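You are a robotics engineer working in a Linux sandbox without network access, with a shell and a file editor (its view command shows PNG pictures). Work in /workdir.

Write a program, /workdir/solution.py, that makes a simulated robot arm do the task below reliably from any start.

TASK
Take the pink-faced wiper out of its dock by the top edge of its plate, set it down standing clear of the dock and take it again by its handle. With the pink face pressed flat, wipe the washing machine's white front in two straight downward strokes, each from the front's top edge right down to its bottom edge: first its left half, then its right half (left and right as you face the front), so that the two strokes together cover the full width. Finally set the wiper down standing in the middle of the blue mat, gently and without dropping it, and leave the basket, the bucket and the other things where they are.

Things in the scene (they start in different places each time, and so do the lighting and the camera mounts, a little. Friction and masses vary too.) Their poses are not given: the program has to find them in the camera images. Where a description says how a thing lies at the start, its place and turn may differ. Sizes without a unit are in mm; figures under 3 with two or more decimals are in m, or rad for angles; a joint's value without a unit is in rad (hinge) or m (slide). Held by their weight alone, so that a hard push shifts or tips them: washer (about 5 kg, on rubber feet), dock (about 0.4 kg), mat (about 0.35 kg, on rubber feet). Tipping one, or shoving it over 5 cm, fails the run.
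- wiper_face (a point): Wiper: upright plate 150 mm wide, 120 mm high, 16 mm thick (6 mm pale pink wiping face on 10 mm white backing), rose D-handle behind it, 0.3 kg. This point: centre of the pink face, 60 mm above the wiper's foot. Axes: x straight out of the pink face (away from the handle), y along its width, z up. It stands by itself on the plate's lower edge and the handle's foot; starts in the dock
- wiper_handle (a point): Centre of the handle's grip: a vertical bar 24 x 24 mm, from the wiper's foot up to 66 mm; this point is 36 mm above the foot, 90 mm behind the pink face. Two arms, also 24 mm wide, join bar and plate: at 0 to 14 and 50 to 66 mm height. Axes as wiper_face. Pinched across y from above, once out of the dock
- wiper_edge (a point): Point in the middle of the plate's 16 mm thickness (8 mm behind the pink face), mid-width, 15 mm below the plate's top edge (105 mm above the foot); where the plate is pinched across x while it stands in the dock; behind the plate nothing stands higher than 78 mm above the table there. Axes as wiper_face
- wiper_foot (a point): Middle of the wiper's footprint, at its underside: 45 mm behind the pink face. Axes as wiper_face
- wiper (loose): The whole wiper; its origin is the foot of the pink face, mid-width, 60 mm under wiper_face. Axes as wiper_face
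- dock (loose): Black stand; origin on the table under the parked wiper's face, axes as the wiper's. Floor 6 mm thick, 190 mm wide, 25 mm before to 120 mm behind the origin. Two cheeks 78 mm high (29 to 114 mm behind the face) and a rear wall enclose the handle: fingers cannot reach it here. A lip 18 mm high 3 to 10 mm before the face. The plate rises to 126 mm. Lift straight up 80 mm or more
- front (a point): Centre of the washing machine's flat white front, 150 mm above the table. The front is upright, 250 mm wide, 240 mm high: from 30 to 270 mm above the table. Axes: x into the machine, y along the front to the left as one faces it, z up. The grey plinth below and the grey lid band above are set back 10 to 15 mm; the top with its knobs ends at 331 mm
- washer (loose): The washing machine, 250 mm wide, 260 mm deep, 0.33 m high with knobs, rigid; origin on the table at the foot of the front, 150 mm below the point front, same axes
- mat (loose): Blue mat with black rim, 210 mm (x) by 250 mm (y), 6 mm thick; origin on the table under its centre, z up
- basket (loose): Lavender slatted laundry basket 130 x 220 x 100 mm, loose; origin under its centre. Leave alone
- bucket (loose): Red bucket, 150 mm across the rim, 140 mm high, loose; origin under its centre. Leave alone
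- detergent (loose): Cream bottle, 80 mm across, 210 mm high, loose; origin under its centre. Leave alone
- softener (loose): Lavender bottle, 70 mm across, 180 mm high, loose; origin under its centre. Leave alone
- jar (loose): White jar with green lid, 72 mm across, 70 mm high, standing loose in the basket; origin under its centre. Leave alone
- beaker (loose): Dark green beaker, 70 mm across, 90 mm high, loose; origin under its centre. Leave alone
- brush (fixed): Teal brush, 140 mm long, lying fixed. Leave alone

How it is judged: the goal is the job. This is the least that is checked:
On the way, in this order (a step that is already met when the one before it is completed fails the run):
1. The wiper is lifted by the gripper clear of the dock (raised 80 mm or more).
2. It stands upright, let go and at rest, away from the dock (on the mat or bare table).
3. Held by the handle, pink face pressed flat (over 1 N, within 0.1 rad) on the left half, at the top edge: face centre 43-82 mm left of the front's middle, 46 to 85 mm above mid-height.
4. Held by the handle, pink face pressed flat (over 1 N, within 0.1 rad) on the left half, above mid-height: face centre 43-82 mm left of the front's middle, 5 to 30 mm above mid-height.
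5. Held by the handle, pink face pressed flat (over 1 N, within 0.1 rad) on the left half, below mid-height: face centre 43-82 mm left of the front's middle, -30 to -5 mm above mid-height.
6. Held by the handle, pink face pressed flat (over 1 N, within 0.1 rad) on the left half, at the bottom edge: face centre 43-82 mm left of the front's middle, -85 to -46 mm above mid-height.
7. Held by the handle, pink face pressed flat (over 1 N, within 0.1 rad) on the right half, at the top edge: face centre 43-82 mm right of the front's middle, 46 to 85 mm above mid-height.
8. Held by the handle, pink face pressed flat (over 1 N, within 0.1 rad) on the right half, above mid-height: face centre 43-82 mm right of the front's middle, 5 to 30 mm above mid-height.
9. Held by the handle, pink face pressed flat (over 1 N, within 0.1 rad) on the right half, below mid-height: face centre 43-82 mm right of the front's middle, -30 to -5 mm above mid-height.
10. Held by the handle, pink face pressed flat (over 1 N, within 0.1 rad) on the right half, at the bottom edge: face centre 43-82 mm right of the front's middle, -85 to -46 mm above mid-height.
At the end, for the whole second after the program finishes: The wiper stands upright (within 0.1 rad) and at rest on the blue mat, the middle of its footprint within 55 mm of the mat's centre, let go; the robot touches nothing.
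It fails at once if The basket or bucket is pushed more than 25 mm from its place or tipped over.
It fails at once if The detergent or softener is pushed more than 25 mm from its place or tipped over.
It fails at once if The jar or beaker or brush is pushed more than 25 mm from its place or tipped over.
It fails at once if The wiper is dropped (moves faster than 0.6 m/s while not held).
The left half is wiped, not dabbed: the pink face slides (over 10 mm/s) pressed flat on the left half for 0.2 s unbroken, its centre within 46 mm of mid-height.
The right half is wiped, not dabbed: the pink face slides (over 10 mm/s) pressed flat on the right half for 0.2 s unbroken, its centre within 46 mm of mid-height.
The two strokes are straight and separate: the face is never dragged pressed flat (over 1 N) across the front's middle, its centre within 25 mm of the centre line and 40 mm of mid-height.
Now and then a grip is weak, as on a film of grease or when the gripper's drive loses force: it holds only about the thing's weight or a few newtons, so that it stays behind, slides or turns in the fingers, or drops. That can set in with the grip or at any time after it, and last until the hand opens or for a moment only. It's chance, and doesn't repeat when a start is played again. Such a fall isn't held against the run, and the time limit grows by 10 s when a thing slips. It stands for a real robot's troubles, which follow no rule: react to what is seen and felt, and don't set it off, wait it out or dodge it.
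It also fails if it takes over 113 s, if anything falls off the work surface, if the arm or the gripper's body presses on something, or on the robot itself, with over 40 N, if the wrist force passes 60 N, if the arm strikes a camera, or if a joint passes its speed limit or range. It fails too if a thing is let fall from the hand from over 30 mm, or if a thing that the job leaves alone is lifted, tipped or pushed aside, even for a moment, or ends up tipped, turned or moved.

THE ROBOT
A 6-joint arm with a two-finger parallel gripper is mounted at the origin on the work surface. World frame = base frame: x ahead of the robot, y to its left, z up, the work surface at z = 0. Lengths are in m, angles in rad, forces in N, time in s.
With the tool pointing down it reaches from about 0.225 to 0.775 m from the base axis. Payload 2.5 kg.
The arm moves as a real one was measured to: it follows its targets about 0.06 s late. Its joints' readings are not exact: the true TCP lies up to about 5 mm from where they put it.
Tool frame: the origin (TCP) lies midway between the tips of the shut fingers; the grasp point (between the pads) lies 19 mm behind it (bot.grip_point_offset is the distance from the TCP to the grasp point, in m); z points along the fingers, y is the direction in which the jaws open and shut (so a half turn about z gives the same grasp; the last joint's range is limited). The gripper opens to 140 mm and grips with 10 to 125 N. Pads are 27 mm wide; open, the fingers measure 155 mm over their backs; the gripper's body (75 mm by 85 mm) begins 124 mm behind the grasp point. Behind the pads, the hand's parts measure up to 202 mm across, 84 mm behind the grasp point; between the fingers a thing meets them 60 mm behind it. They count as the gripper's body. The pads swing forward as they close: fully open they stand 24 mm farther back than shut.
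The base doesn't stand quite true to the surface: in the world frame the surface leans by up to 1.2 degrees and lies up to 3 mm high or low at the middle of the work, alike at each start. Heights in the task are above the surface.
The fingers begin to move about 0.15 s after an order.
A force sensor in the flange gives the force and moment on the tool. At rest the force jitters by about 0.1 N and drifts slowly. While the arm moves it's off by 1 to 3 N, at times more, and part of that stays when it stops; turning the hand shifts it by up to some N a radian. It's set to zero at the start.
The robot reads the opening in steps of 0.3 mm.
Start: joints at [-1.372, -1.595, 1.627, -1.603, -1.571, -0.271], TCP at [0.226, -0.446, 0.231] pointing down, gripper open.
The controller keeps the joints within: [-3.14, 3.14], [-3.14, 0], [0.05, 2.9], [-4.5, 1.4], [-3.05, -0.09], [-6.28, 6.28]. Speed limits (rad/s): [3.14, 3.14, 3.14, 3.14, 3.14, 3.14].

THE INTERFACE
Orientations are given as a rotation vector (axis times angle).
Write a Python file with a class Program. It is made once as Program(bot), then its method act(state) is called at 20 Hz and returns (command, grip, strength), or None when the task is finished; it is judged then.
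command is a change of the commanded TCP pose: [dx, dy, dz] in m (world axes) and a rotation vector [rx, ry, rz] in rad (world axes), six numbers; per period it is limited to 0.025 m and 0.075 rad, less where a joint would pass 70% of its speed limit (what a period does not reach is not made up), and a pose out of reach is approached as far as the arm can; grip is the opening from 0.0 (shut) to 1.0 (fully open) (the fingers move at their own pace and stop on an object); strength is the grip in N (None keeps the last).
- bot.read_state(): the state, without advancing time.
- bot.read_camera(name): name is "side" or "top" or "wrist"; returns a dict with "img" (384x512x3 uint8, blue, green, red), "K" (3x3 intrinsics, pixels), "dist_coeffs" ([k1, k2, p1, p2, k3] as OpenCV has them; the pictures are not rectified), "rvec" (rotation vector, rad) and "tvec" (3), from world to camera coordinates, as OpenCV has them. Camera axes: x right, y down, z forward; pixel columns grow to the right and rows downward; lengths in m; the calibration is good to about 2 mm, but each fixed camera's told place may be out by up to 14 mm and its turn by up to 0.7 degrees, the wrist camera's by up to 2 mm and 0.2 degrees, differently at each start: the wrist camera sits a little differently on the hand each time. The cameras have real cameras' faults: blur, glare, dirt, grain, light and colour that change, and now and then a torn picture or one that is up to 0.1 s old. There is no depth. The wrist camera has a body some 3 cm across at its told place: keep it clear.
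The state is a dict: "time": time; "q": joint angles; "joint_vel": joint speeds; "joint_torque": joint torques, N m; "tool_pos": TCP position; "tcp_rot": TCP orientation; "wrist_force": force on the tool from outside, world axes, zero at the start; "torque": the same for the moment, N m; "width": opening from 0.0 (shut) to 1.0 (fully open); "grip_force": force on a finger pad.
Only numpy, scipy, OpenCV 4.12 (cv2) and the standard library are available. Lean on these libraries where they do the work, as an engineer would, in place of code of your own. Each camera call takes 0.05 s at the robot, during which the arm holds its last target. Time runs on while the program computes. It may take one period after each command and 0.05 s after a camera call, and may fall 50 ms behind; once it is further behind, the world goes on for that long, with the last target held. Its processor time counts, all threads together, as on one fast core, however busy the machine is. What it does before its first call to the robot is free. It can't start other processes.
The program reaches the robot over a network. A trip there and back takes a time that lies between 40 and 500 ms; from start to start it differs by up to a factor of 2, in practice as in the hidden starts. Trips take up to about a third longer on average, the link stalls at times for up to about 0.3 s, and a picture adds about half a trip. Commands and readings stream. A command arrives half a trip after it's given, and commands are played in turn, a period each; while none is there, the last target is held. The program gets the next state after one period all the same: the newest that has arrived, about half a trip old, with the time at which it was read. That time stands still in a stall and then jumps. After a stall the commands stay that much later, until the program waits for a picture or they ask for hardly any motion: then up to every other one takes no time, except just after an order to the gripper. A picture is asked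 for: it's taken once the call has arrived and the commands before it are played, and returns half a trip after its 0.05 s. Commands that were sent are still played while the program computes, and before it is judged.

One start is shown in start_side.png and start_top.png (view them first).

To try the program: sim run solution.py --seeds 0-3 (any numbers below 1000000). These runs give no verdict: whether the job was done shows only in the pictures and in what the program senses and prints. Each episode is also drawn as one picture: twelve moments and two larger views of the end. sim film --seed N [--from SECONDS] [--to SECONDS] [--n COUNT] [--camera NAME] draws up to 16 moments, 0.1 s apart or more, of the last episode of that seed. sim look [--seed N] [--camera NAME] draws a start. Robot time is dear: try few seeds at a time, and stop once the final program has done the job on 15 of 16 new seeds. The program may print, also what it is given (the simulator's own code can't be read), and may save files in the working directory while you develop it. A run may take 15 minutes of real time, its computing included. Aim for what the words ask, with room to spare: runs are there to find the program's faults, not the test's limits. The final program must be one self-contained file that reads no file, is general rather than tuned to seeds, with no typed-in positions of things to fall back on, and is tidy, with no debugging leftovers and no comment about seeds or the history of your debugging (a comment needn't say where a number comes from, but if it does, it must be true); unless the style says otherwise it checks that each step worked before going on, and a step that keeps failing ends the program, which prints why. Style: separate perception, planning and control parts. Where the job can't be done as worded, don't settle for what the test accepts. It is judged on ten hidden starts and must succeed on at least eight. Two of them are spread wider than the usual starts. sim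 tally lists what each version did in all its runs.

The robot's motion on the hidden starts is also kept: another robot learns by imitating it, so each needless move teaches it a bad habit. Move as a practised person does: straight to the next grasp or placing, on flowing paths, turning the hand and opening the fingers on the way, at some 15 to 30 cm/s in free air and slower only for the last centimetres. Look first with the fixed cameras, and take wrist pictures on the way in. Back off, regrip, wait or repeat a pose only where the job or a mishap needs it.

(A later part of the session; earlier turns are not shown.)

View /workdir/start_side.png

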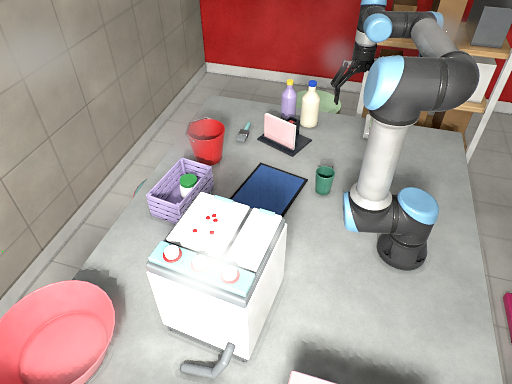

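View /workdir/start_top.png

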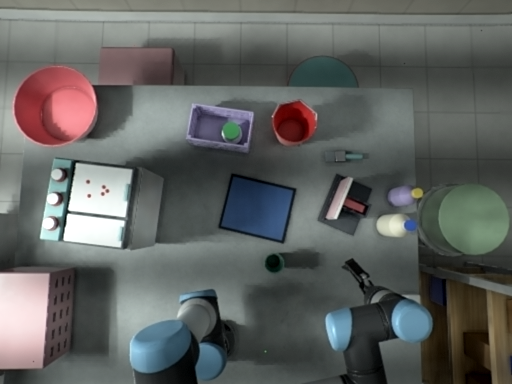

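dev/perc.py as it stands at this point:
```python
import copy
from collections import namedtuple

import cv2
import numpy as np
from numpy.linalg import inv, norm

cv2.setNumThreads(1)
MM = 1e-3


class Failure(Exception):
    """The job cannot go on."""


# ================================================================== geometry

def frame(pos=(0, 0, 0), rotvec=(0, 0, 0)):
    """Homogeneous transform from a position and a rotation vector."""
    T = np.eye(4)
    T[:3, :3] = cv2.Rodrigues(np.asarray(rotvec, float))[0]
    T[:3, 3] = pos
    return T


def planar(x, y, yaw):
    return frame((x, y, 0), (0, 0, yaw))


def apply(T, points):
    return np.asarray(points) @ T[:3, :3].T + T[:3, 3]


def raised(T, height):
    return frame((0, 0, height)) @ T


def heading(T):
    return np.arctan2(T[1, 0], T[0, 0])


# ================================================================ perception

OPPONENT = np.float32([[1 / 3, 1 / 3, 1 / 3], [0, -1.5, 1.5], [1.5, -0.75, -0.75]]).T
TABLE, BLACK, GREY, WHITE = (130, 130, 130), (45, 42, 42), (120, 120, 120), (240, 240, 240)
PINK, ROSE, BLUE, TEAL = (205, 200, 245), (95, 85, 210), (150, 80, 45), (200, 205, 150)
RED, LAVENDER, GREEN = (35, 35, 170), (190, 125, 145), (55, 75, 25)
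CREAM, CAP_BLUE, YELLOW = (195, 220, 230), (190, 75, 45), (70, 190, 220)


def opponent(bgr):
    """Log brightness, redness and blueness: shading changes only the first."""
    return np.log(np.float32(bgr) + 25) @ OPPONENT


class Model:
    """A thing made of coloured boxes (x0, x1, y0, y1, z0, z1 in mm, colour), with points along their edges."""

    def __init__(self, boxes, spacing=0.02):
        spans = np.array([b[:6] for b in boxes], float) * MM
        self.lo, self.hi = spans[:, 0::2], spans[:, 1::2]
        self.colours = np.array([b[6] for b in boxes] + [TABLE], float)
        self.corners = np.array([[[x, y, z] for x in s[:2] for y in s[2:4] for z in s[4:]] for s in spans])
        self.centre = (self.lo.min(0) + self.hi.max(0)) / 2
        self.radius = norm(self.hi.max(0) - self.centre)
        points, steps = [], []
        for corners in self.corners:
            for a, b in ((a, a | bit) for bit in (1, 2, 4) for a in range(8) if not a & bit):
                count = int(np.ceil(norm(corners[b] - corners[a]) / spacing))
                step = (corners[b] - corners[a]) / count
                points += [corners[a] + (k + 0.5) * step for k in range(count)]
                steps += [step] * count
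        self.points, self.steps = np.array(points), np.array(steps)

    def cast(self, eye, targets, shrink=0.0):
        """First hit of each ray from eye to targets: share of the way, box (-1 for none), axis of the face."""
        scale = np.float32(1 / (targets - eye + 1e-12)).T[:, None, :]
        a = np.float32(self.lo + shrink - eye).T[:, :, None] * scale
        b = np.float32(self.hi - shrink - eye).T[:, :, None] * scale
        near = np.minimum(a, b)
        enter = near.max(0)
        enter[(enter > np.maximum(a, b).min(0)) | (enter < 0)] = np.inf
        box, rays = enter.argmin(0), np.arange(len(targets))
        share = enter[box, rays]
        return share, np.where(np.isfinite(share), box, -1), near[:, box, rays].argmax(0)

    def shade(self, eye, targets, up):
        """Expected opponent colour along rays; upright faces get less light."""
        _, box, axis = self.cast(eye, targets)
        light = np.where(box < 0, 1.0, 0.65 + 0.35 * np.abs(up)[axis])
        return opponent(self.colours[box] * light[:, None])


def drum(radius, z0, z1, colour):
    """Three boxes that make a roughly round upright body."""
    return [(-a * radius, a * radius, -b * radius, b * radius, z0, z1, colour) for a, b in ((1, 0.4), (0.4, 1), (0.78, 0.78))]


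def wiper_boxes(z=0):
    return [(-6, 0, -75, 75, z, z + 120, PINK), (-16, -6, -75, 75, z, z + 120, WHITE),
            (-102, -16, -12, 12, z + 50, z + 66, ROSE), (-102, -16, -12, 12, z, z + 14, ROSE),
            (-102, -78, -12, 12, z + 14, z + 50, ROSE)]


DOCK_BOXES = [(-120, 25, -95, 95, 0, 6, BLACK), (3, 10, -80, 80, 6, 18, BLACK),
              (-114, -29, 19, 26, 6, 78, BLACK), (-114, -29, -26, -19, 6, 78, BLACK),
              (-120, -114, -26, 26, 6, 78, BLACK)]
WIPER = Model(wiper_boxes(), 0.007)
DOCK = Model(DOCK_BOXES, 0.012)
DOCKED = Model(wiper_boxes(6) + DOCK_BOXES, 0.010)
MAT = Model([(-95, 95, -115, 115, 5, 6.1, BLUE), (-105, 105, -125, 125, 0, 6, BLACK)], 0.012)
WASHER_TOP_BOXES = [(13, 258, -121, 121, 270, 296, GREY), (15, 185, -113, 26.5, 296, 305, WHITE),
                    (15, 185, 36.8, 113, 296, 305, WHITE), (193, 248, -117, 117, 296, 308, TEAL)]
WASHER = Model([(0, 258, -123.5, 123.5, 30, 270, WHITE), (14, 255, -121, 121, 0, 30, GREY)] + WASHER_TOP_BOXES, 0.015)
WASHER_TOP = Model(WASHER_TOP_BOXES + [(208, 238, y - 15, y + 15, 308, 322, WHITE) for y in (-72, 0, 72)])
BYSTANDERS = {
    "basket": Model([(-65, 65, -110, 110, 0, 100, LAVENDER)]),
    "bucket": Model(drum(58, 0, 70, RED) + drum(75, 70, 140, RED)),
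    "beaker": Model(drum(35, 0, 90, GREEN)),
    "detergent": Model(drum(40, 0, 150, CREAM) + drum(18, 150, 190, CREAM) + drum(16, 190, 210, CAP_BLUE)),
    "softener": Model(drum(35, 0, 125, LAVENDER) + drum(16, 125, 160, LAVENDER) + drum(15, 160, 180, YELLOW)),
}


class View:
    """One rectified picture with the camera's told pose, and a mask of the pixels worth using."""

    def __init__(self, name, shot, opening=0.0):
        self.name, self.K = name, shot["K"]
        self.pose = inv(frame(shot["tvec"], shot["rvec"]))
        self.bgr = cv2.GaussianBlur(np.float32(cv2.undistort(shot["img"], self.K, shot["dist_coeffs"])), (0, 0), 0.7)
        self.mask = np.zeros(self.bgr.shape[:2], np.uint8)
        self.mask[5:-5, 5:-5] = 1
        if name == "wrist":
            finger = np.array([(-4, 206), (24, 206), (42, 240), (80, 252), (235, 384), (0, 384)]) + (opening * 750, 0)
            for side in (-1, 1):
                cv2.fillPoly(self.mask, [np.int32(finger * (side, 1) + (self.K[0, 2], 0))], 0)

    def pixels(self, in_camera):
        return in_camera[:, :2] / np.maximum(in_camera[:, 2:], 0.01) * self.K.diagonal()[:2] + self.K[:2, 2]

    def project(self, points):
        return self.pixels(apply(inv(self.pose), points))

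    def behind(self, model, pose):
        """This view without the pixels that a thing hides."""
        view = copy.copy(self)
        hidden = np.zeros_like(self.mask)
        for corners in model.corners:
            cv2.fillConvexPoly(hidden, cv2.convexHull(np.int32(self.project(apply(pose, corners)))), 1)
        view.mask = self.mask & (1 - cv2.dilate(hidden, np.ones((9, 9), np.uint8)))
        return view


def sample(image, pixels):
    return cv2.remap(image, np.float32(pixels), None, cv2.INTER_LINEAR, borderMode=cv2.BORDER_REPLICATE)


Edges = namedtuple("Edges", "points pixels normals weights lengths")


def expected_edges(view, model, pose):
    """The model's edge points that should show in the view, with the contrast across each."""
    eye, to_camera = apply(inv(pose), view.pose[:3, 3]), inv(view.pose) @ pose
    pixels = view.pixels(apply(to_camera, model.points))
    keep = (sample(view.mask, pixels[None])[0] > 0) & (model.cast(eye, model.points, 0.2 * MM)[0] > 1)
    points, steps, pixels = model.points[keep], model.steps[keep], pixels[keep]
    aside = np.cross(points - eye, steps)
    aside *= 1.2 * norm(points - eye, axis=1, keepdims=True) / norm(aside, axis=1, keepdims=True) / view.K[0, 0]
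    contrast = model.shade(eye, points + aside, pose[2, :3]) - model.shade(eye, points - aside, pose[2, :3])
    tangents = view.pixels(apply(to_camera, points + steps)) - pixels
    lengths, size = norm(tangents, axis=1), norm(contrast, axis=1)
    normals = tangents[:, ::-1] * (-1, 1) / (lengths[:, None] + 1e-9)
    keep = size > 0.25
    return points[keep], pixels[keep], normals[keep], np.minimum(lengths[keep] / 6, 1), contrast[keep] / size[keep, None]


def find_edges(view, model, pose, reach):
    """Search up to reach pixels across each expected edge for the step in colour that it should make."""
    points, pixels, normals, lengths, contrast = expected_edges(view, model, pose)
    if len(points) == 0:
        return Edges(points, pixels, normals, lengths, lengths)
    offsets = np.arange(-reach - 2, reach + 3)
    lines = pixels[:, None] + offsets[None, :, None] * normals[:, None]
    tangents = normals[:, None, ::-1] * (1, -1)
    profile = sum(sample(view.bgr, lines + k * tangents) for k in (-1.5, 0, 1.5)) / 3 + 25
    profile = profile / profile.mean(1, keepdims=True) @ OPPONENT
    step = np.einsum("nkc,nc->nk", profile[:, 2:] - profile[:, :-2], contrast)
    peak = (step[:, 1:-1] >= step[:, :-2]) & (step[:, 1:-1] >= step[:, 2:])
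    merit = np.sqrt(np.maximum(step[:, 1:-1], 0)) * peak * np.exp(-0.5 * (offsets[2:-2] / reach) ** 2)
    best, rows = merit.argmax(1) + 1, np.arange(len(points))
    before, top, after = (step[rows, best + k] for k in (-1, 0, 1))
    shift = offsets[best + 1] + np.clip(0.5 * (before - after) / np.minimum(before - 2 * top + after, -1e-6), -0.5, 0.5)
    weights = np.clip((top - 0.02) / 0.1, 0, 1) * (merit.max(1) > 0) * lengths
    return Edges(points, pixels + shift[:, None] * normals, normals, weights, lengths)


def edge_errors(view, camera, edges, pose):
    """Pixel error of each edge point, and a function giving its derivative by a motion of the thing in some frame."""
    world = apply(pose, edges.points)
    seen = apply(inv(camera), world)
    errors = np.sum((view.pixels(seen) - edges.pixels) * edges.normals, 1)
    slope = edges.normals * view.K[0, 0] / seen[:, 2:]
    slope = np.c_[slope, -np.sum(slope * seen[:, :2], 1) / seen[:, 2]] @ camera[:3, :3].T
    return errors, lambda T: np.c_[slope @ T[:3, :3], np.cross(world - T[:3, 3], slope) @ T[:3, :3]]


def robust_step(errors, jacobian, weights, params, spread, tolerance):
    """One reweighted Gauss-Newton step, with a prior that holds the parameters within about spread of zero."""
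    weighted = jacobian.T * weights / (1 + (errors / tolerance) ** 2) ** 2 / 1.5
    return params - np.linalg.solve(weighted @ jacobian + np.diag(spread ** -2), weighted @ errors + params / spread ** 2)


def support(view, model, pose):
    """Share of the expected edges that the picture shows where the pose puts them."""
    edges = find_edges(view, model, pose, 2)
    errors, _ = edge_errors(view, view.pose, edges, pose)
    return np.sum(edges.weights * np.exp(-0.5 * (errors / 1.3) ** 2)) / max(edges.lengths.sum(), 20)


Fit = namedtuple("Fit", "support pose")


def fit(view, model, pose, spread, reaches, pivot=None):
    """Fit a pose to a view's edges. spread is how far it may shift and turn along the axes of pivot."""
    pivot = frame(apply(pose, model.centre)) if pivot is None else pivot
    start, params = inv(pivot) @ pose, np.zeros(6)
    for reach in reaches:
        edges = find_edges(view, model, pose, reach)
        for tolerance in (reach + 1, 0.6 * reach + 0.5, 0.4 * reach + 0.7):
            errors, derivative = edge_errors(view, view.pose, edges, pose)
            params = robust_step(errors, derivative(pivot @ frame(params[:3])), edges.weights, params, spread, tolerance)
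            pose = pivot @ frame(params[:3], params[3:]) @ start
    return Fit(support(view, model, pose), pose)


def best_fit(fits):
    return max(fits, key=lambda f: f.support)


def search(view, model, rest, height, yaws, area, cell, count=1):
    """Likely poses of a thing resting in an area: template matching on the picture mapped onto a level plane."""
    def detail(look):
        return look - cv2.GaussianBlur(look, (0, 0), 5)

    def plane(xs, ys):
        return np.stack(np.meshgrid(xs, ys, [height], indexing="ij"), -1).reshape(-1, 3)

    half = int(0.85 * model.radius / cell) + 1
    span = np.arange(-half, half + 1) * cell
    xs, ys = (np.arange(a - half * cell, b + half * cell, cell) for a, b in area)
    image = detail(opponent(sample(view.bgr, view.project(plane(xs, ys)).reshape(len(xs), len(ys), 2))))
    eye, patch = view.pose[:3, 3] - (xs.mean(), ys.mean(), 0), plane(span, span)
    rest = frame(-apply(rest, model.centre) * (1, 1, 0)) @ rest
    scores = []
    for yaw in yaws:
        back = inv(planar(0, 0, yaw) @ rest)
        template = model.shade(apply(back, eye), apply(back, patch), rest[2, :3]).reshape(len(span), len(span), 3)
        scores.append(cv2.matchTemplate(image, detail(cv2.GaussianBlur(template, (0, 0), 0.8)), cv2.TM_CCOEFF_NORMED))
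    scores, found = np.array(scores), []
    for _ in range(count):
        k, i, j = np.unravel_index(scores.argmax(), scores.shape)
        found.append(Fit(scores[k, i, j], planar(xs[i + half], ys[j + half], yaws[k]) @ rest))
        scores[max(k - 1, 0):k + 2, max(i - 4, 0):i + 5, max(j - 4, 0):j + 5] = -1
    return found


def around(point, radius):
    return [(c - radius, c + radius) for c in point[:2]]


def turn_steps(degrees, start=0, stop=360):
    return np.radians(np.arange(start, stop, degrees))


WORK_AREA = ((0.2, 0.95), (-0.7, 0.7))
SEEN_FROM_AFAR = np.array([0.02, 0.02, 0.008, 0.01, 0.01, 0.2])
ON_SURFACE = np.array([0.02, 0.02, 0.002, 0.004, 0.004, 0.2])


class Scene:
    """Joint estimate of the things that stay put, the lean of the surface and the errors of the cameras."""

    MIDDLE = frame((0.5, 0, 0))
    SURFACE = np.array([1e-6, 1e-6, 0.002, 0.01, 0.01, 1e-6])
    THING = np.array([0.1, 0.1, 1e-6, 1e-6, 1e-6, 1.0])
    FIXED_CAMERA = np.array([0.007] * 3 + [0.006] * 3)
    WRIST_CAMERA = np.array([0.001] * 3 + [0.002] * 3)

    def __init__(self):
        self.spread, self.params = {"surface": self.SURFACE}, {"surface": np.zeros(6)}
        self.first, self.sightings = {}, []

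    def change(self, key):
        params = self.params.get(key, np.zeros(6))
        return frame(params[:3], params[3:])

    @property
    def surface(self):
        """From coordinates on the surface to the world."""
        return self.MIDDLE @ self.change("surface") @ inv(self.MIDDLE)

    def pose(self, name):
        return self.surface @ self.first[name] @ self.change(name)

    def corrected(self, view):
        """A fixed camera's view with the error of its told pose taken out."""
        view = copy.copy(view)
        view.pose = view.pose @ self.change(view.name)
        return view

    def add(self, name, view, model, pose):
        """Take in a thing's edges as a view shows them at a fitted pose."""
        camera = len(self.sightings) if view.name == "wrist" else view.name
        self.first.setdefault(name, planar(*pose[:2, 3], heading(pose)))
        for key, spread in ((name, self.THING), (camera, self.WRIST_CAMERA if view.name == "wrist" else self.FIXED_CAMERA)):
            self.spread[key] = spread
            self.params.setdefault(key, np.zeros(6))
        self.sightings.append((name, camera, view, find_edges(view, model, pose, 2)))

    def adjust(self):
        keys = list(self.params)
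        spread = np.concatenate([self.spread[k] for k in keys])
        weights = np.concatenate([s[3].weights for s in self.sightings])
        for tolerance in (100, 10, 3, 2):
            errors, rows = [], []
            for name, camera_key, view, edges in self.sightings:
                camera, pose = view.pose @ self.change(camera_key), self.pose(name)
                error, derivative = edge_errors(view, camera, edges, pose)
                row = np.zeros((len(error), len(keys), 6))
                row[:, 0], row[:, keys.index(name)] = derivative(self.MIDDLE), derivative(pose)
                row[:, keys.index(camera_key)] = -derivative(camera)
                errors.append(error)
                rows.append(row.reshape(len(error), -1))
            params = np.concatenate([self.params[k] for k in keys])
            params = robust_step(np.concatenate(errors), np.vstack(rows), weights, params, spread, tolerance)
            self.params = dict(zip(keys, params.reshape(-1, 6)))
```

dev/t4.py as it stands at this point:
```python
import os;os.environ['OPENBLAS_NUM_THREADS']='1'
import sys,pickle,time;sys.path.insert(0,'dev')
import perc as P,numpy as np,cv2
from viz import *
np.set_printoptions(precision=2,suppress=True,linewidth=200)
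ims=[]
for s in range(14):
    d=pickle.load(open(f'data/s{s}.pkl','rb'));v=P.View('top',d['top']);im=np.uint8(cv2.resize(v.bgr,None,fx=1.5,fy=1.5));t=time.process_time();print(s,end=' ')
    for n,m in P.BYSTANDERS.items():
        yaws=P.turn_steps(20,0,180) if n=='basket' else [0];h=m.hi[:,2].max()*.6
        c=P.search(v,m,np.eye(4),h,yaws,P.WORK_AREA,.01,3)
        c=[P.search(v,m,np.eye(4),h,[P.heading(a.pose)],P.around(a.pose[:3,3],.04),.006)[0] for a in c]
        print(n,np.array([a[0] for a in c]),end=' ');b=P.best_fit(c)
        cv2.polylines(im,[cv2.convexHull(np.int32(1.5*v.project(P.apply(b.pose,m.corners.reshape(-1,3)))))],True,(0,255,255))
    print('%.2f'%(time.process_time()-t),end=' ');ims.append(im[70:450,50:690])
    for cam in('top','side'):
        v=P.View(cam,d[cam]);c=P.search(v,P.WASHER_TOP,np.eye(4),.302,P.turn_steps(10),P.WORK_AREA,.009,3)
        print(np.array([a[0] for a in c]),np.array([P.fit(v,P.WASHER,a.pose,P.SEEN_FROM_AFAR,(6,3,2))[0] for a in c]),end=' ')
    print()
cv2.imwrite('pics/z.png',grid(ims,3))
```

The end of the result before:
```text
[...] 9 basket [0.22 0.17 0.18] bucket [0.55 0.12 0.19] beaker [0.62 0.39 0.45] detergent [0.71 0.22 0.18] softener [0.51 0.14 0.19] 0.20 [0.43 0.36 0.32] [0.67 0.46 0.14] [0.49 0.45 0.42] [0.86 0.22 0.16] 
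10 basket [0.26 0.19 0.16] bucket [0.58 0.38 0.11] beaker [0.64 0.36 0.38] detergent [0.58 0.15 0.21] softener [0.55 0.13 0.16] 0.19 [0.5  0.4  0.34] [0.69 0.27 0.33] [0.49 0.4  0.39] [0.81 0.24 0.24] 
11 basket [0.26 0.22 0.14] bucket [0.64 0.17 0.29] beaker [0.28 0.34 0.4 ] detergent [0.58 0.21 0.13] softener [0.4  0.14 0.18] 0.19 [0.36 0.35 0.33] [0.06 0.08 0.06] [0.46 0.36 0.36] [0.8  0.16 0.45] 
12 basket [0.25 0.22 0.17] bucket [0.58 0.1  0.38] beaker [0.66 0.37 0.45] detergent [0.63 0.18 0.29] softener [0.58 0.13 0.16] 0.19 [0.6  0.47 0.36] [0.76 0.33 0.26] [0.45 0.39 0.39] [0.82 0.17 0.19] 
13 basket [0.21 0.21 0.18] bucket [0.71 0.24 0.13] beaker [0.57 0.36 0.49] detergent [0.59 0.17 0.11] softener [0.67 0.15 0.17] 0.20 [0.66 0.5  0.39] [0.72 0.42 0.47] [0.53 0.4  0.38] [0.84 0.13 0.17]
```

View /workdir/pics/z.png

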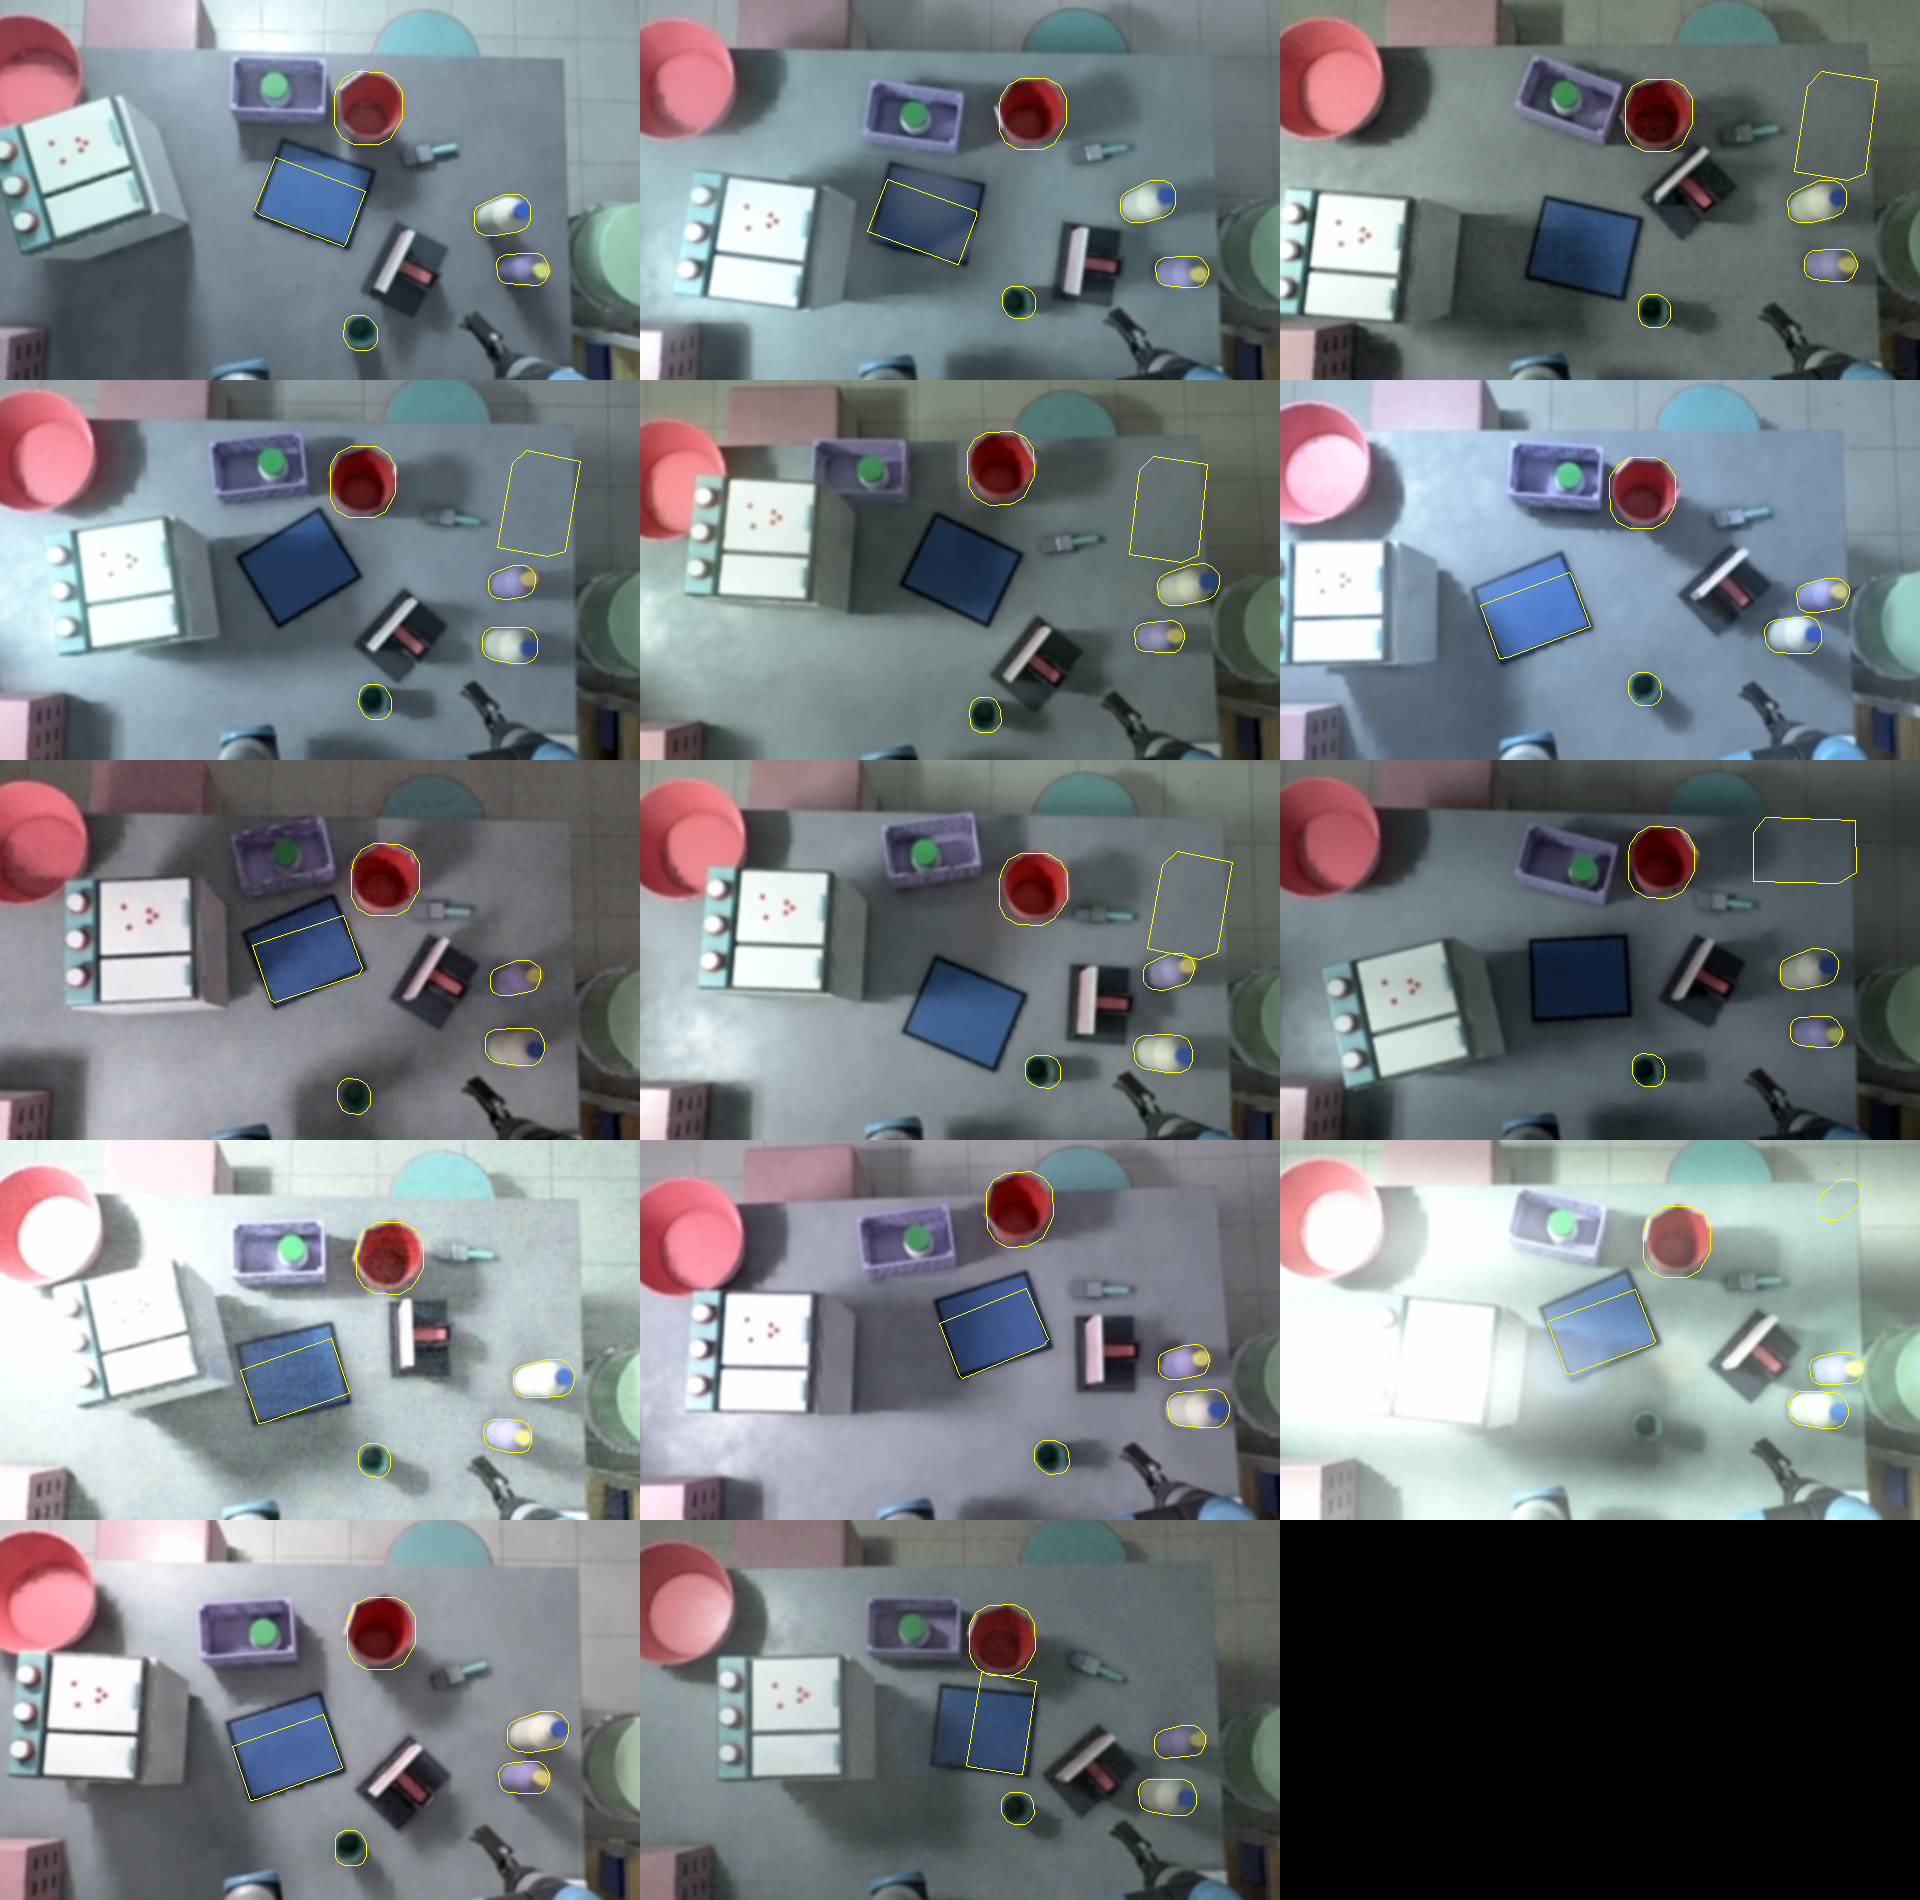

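```bash
cd /workdir; python3 - <<'E'
s=open('dev/perc.py').read()
a=s.index("def search");b=s.index("def around")
s=s[:a]+'''def search(view, model, rest, height, yaws, area, cell, count=1):
    """Likely poses of a thing resting in an area: template matching on the picture mapped onto a level plane."""
    def detail(look):
        return 0.2 * np.tanh((look - cv2.GaussianBlur(look, (0, 0), 5)) / 0.2)

    def plane(xs, ys):
        return np.stack(np.meshgrid(xs, ys, [height], indexing="ij"), -1).reshape(-1, 3)

    half = int(0.85 * model.radius / cell) + 1
    span = np.arange(-half, half + 1) * cell
    xs, ys = (np.arange(a - half * cell, b + half * cell, cell) for a, b in area)
    pixels = view.project(plane(xs, ys)).reshape(len(xs), len(ys), 2)
    image = detail(opponent(sample(view.bgr, pixels))) * sample(view.mask, pixels)[:, :, None]
    eye, patch = view.pose[:3, 3] - (xs.mean(), ys.mean(), 0), plane(span, span)
    rest = frame(-apply(rest, model.centre) * (1, 1, 0)) @ rest
    templates = []
    for yaw in yaws:
        back = inv(planar(0, 0, yaw) @ rest)
        template = model.shade(apply(back, eye), apply(back, patch), rest[2, :3]).reshape(len(span), len(span), 3)
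        template = detail(cv2.GaussianBlur(template, (0, 0), 0.6))
        templates.append(template / norm(template))
    size = [fft.next_fast_len(n, real=True) for n in image.shape[:2]]
    spectra = fft.rfft2(np.moveaxis(image, 2, 0), size) * fft.rfft2(np.moveaxis(templates, 3, 1), size).conj()
    energy = cv2.boxFilter(np.sum(image ** 2, 2) + 0.004, -1, (len(span),) * 2, normalize=False)[half:-half, half:-half]
    scores = fft.irfft2(spectra.sum(1), size)[:, :energy.shape[0], :energy.shape[1]] / np.sqrt(energy)
    found = []
    for _ in range(count):
        k, i, j = np.unravel_index(scores.argmax(), scores.shape)
        found.append(Fit(scores[k, i, j], planar(xs[i + half], ys[j + half], yaws[k]) @ rest))
        scores[max(k - 1, 0):k + 2, max(i - 4, 0):i + 5, max(j - 4, 0):j + 5] = -1
    return found


'''+s[b:]
s=s.replace("from numpy.linalg import inv, norm\n","from numpy.linalg import inv, norm\nfrom scipy import fft\n")
s=s.replace('''Model([(-65, 65, -110, 110, 0, 100, LAVENDER)]),''','''Model([(-65, 65, -110, 110, 0, 5, SHADED_LAVENDER)]
                    + [(x - 5, x + 5, -110, 110, 5, 100, LAVENDER) for x in (-60, 60)]
                    + [(-55, 55, y - 5, y + 5, 5, 100, LAVENDER) for y in (-105, 105)]),''').replace("RED, LAVENDER, GREEN = (35, 35, 170), (190, 125, 145), (55, 75, 25)","RED, GREEN, LAVENDER, SHADED_LAVENDER = (35, 35, 170), (55, 75, 25), (205, 145, 165), (125, 80, 95)")
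open('dev/perc.py','w').write(s)
s=open('dev/t4.py').read()
s=s.replace("t=time.process_time();print(s,end=' ')","t=time.process_time();print(s,end=' ')\n    fits=pickle.load(open('data/fits.pk','rb'));v=v.behind(P.MAT,fits[s,'top','mat'].pose).behind(P.DOCKED,fits[s,'top','dock'].pose).behind(P.WASHER,fits[s,'side' if s==11 else 'top','washer'].pose)")
s=s.replace("    print()\n","    v=P.View('top',d['top']);t=time.process_time();print(np.array([a[0] for a in P.search(v,P.DOCKED,np.eye(4),.06,P.turn_steps(15),P.WORK_AREA,.008,2)+P.search(v,P.MAT,np.eye(4),.006,P.turn_steps(12,0,180),P.WORK_AREA,.009,2)]),'%.2f'%(time.process_time()-t))\n")
open('dev/t4.py','w').write(s)
E
python3 dev/t4.py
```

View /workdir/pics/z.png

```text
0 basket [0.35 0.14 0.15] bucket [0.56 0.27 0.21] beaker [0.63 0.2  0.28] detergent [0.57 0.54 0.11] softener [0.21 0.37 0.16] 0.16 [0.52 0.31 0.3 ] [0.8  0.44 0.26] [0.43 0.3  0.3 ] [0.77 0.09 0.14] [0.59 0.45 0.62 0.4 ] 0.16
1 basket [0.3  0.29 0.21] bucket [0.58 0.63 0.39] beaker [0.67 0.28 0.4 ] detergent [0.54 0.18 0.53] softener [0.35 0.2  0.21] 0.15 [0.43 0.34 0.33] [0.65 0.18 0.18] [0.46 0.36 0.33] [0.83 0.15 0.23] [0.52 0.39 0.54 0.37] 0.16
2 basket [0.41 0.12 0.14] bucket [0.6 0.3 0.2] beaker [0.63 0.37 0.23] detergent [0.57 0.56 0.13] softener [0.37 0.19 0.17] 0.14 [0.49 0.31 0.3 ] [0.72 0.32 0.22] [0.45 0.34 0.31] [0.84 0.47 0.44] [0.52 0.44 0.75 0.56] 0.17
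3 basket [0.28 0.16 0.28] bucket [0.64 0.29 0.1 ] beaker [0.62 0.37 0.4 ] detergent [0.49 0.12 0.17] softener [0.38 0.15 0.21] 0.14 [0.45 0.31 0.28] [0.61 0.36 0.35] [0.43 0.29 0.29] [0.82 0.26 0.09] [0.6  0.4  0.68 0.43] 0.18
4 basket [0.13 0.24 0.33] bucket [0.58 0.29 0.12] beaker [0.64 0.18 0.32] detergent [0.5  0.14 0.44] softener [0.4  0.23 0.17] 0.14 [0.49 0.34 0.28] [0.74 0.34 0.74] [0.47 0.32 0.32] [0.83 0.22 0.45] [0.51 0.39 0.74 0.44] 0.19
5 basket [0.19 0.18 0.15] bucket [0.61 0.11 0.21] beaker [0.6  0.27 0.24] detergent [0.13 0.47 0.49] softener [0.34 0.13 0.28] 0.14 [0.52 0.39 0.3 ] [0.7  0.29 0.13] [0.36 0.28 0.26] [0.81 0.44 0.06] [0.5  0.41 0.75 0.43] 0.18
6 basket [0.33 0.15 0.14] bucket [0.53 0.56 0.45] beaker [0.7  0.22 0.29] detergent [0.2  0.48 0.15] softener [0.21 0.45 0.25] 0.14 [0.47 0.33 0.3 ] [0.81 0.53 0.11] [0.46 0.35 0.31] [0.78 0.51 0.18] [0.57 0.42 0.72 0.42] 0.19
7 basket [0.19 0.27 0.17] bucket [0.56 0.34 0.6 ] beaker [0.65 0.37 0.31] detergent [0.24 0.16 0.44] softener [0.37 0.23 0.19] 0.16 [0.56 0.4  0.33] [0.75 0.41 0.09] [0.31 0.29 0.29] [0.68 0.27 0.18] [0.58 0.48 0.78 0.47] 0.18
8 basket [0.35 0.27 0.21] bucket [0.57 0.39 0.26] beaker [0.6  0.4  0.29] detergent [0.45 0.17 0.45] softener [0.37 0.35 0.14] 0.16 [0.51 0.35 0.29] [0.67 0.42 0.38] [0.54 0.33 0.32] [0.84 0.37 0.38] [0.6  0.44 0.76 0.55] 0.18
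9 basket [0.22 0.38 0.12] bucket [0.54 0.13 0.2 ] beaker [0.6  0.34 0.29] detergent [0.46 0.46 0.11] softener [0.17 0.32 0.14] 0.16 [0.39 0.32 0.28] [0.67 0.46 0.1 ] [0.48 0.3  0.3 ] [0.86 0.39 0.13] [0.56 0.41 0.73 0.43] 0.19
10 basket [0.36 0.24 0.24] bucket [0.58 0.33 0.06] beaker [0.64 0.4  0.34] detergent [0.13 0.39 0.12] softener [0.34 0.23 0.17] 0.16 [0.46 0.31 0.28] [0.69 0.27 0.23] [0.5  0.35 0.35] [0.81 0.25 0.24] [0.55 0.47 0.76 0.48] 0.18
11 basket [0.31 0.26 0.12] bucket [0.59 0.2  0.11] beaker [0.41 0.25 0.19] detergent [0.11 0.1  0.13] softener [0.29 0.14 0.24] 0.15 [0.26 0.26 0.25] [0.07 0.07 0.09] [0.48 0.34 0.33] [0.8  0.23 0.41] [0.53 0.41 0.65 0.41] 0.18
12 basket [0.27 0.39 0.15] bucket [0.6  0.12 0.37] beaker [0.66 0.26 0.34] detergent [0.48 0.46 0.12] softener [0.38 0.17 0.23] 0.15 [0.55 0.39 0.29] [0.76 0.33 0.26] [0.49 0.33 0.33] [0.82 0.08 0.47] [0.63 0.54 0.72 0.45] 0.18
13 basket [0.36 0.11 0.15] bucket [0.66 0.24 0.09] beaker [0.56 0.29 0.3 ] detergent [0.13 0.13 0.18] softener [0.37 0.42 0.19] 0.14 [0.63 0.42 0.38] [0.72 0.42 0.47] [0.56 0.35 0.3 ] [0.84 0.52 0.56] [0.56 0.38 0.61 0.56] 0.17
```

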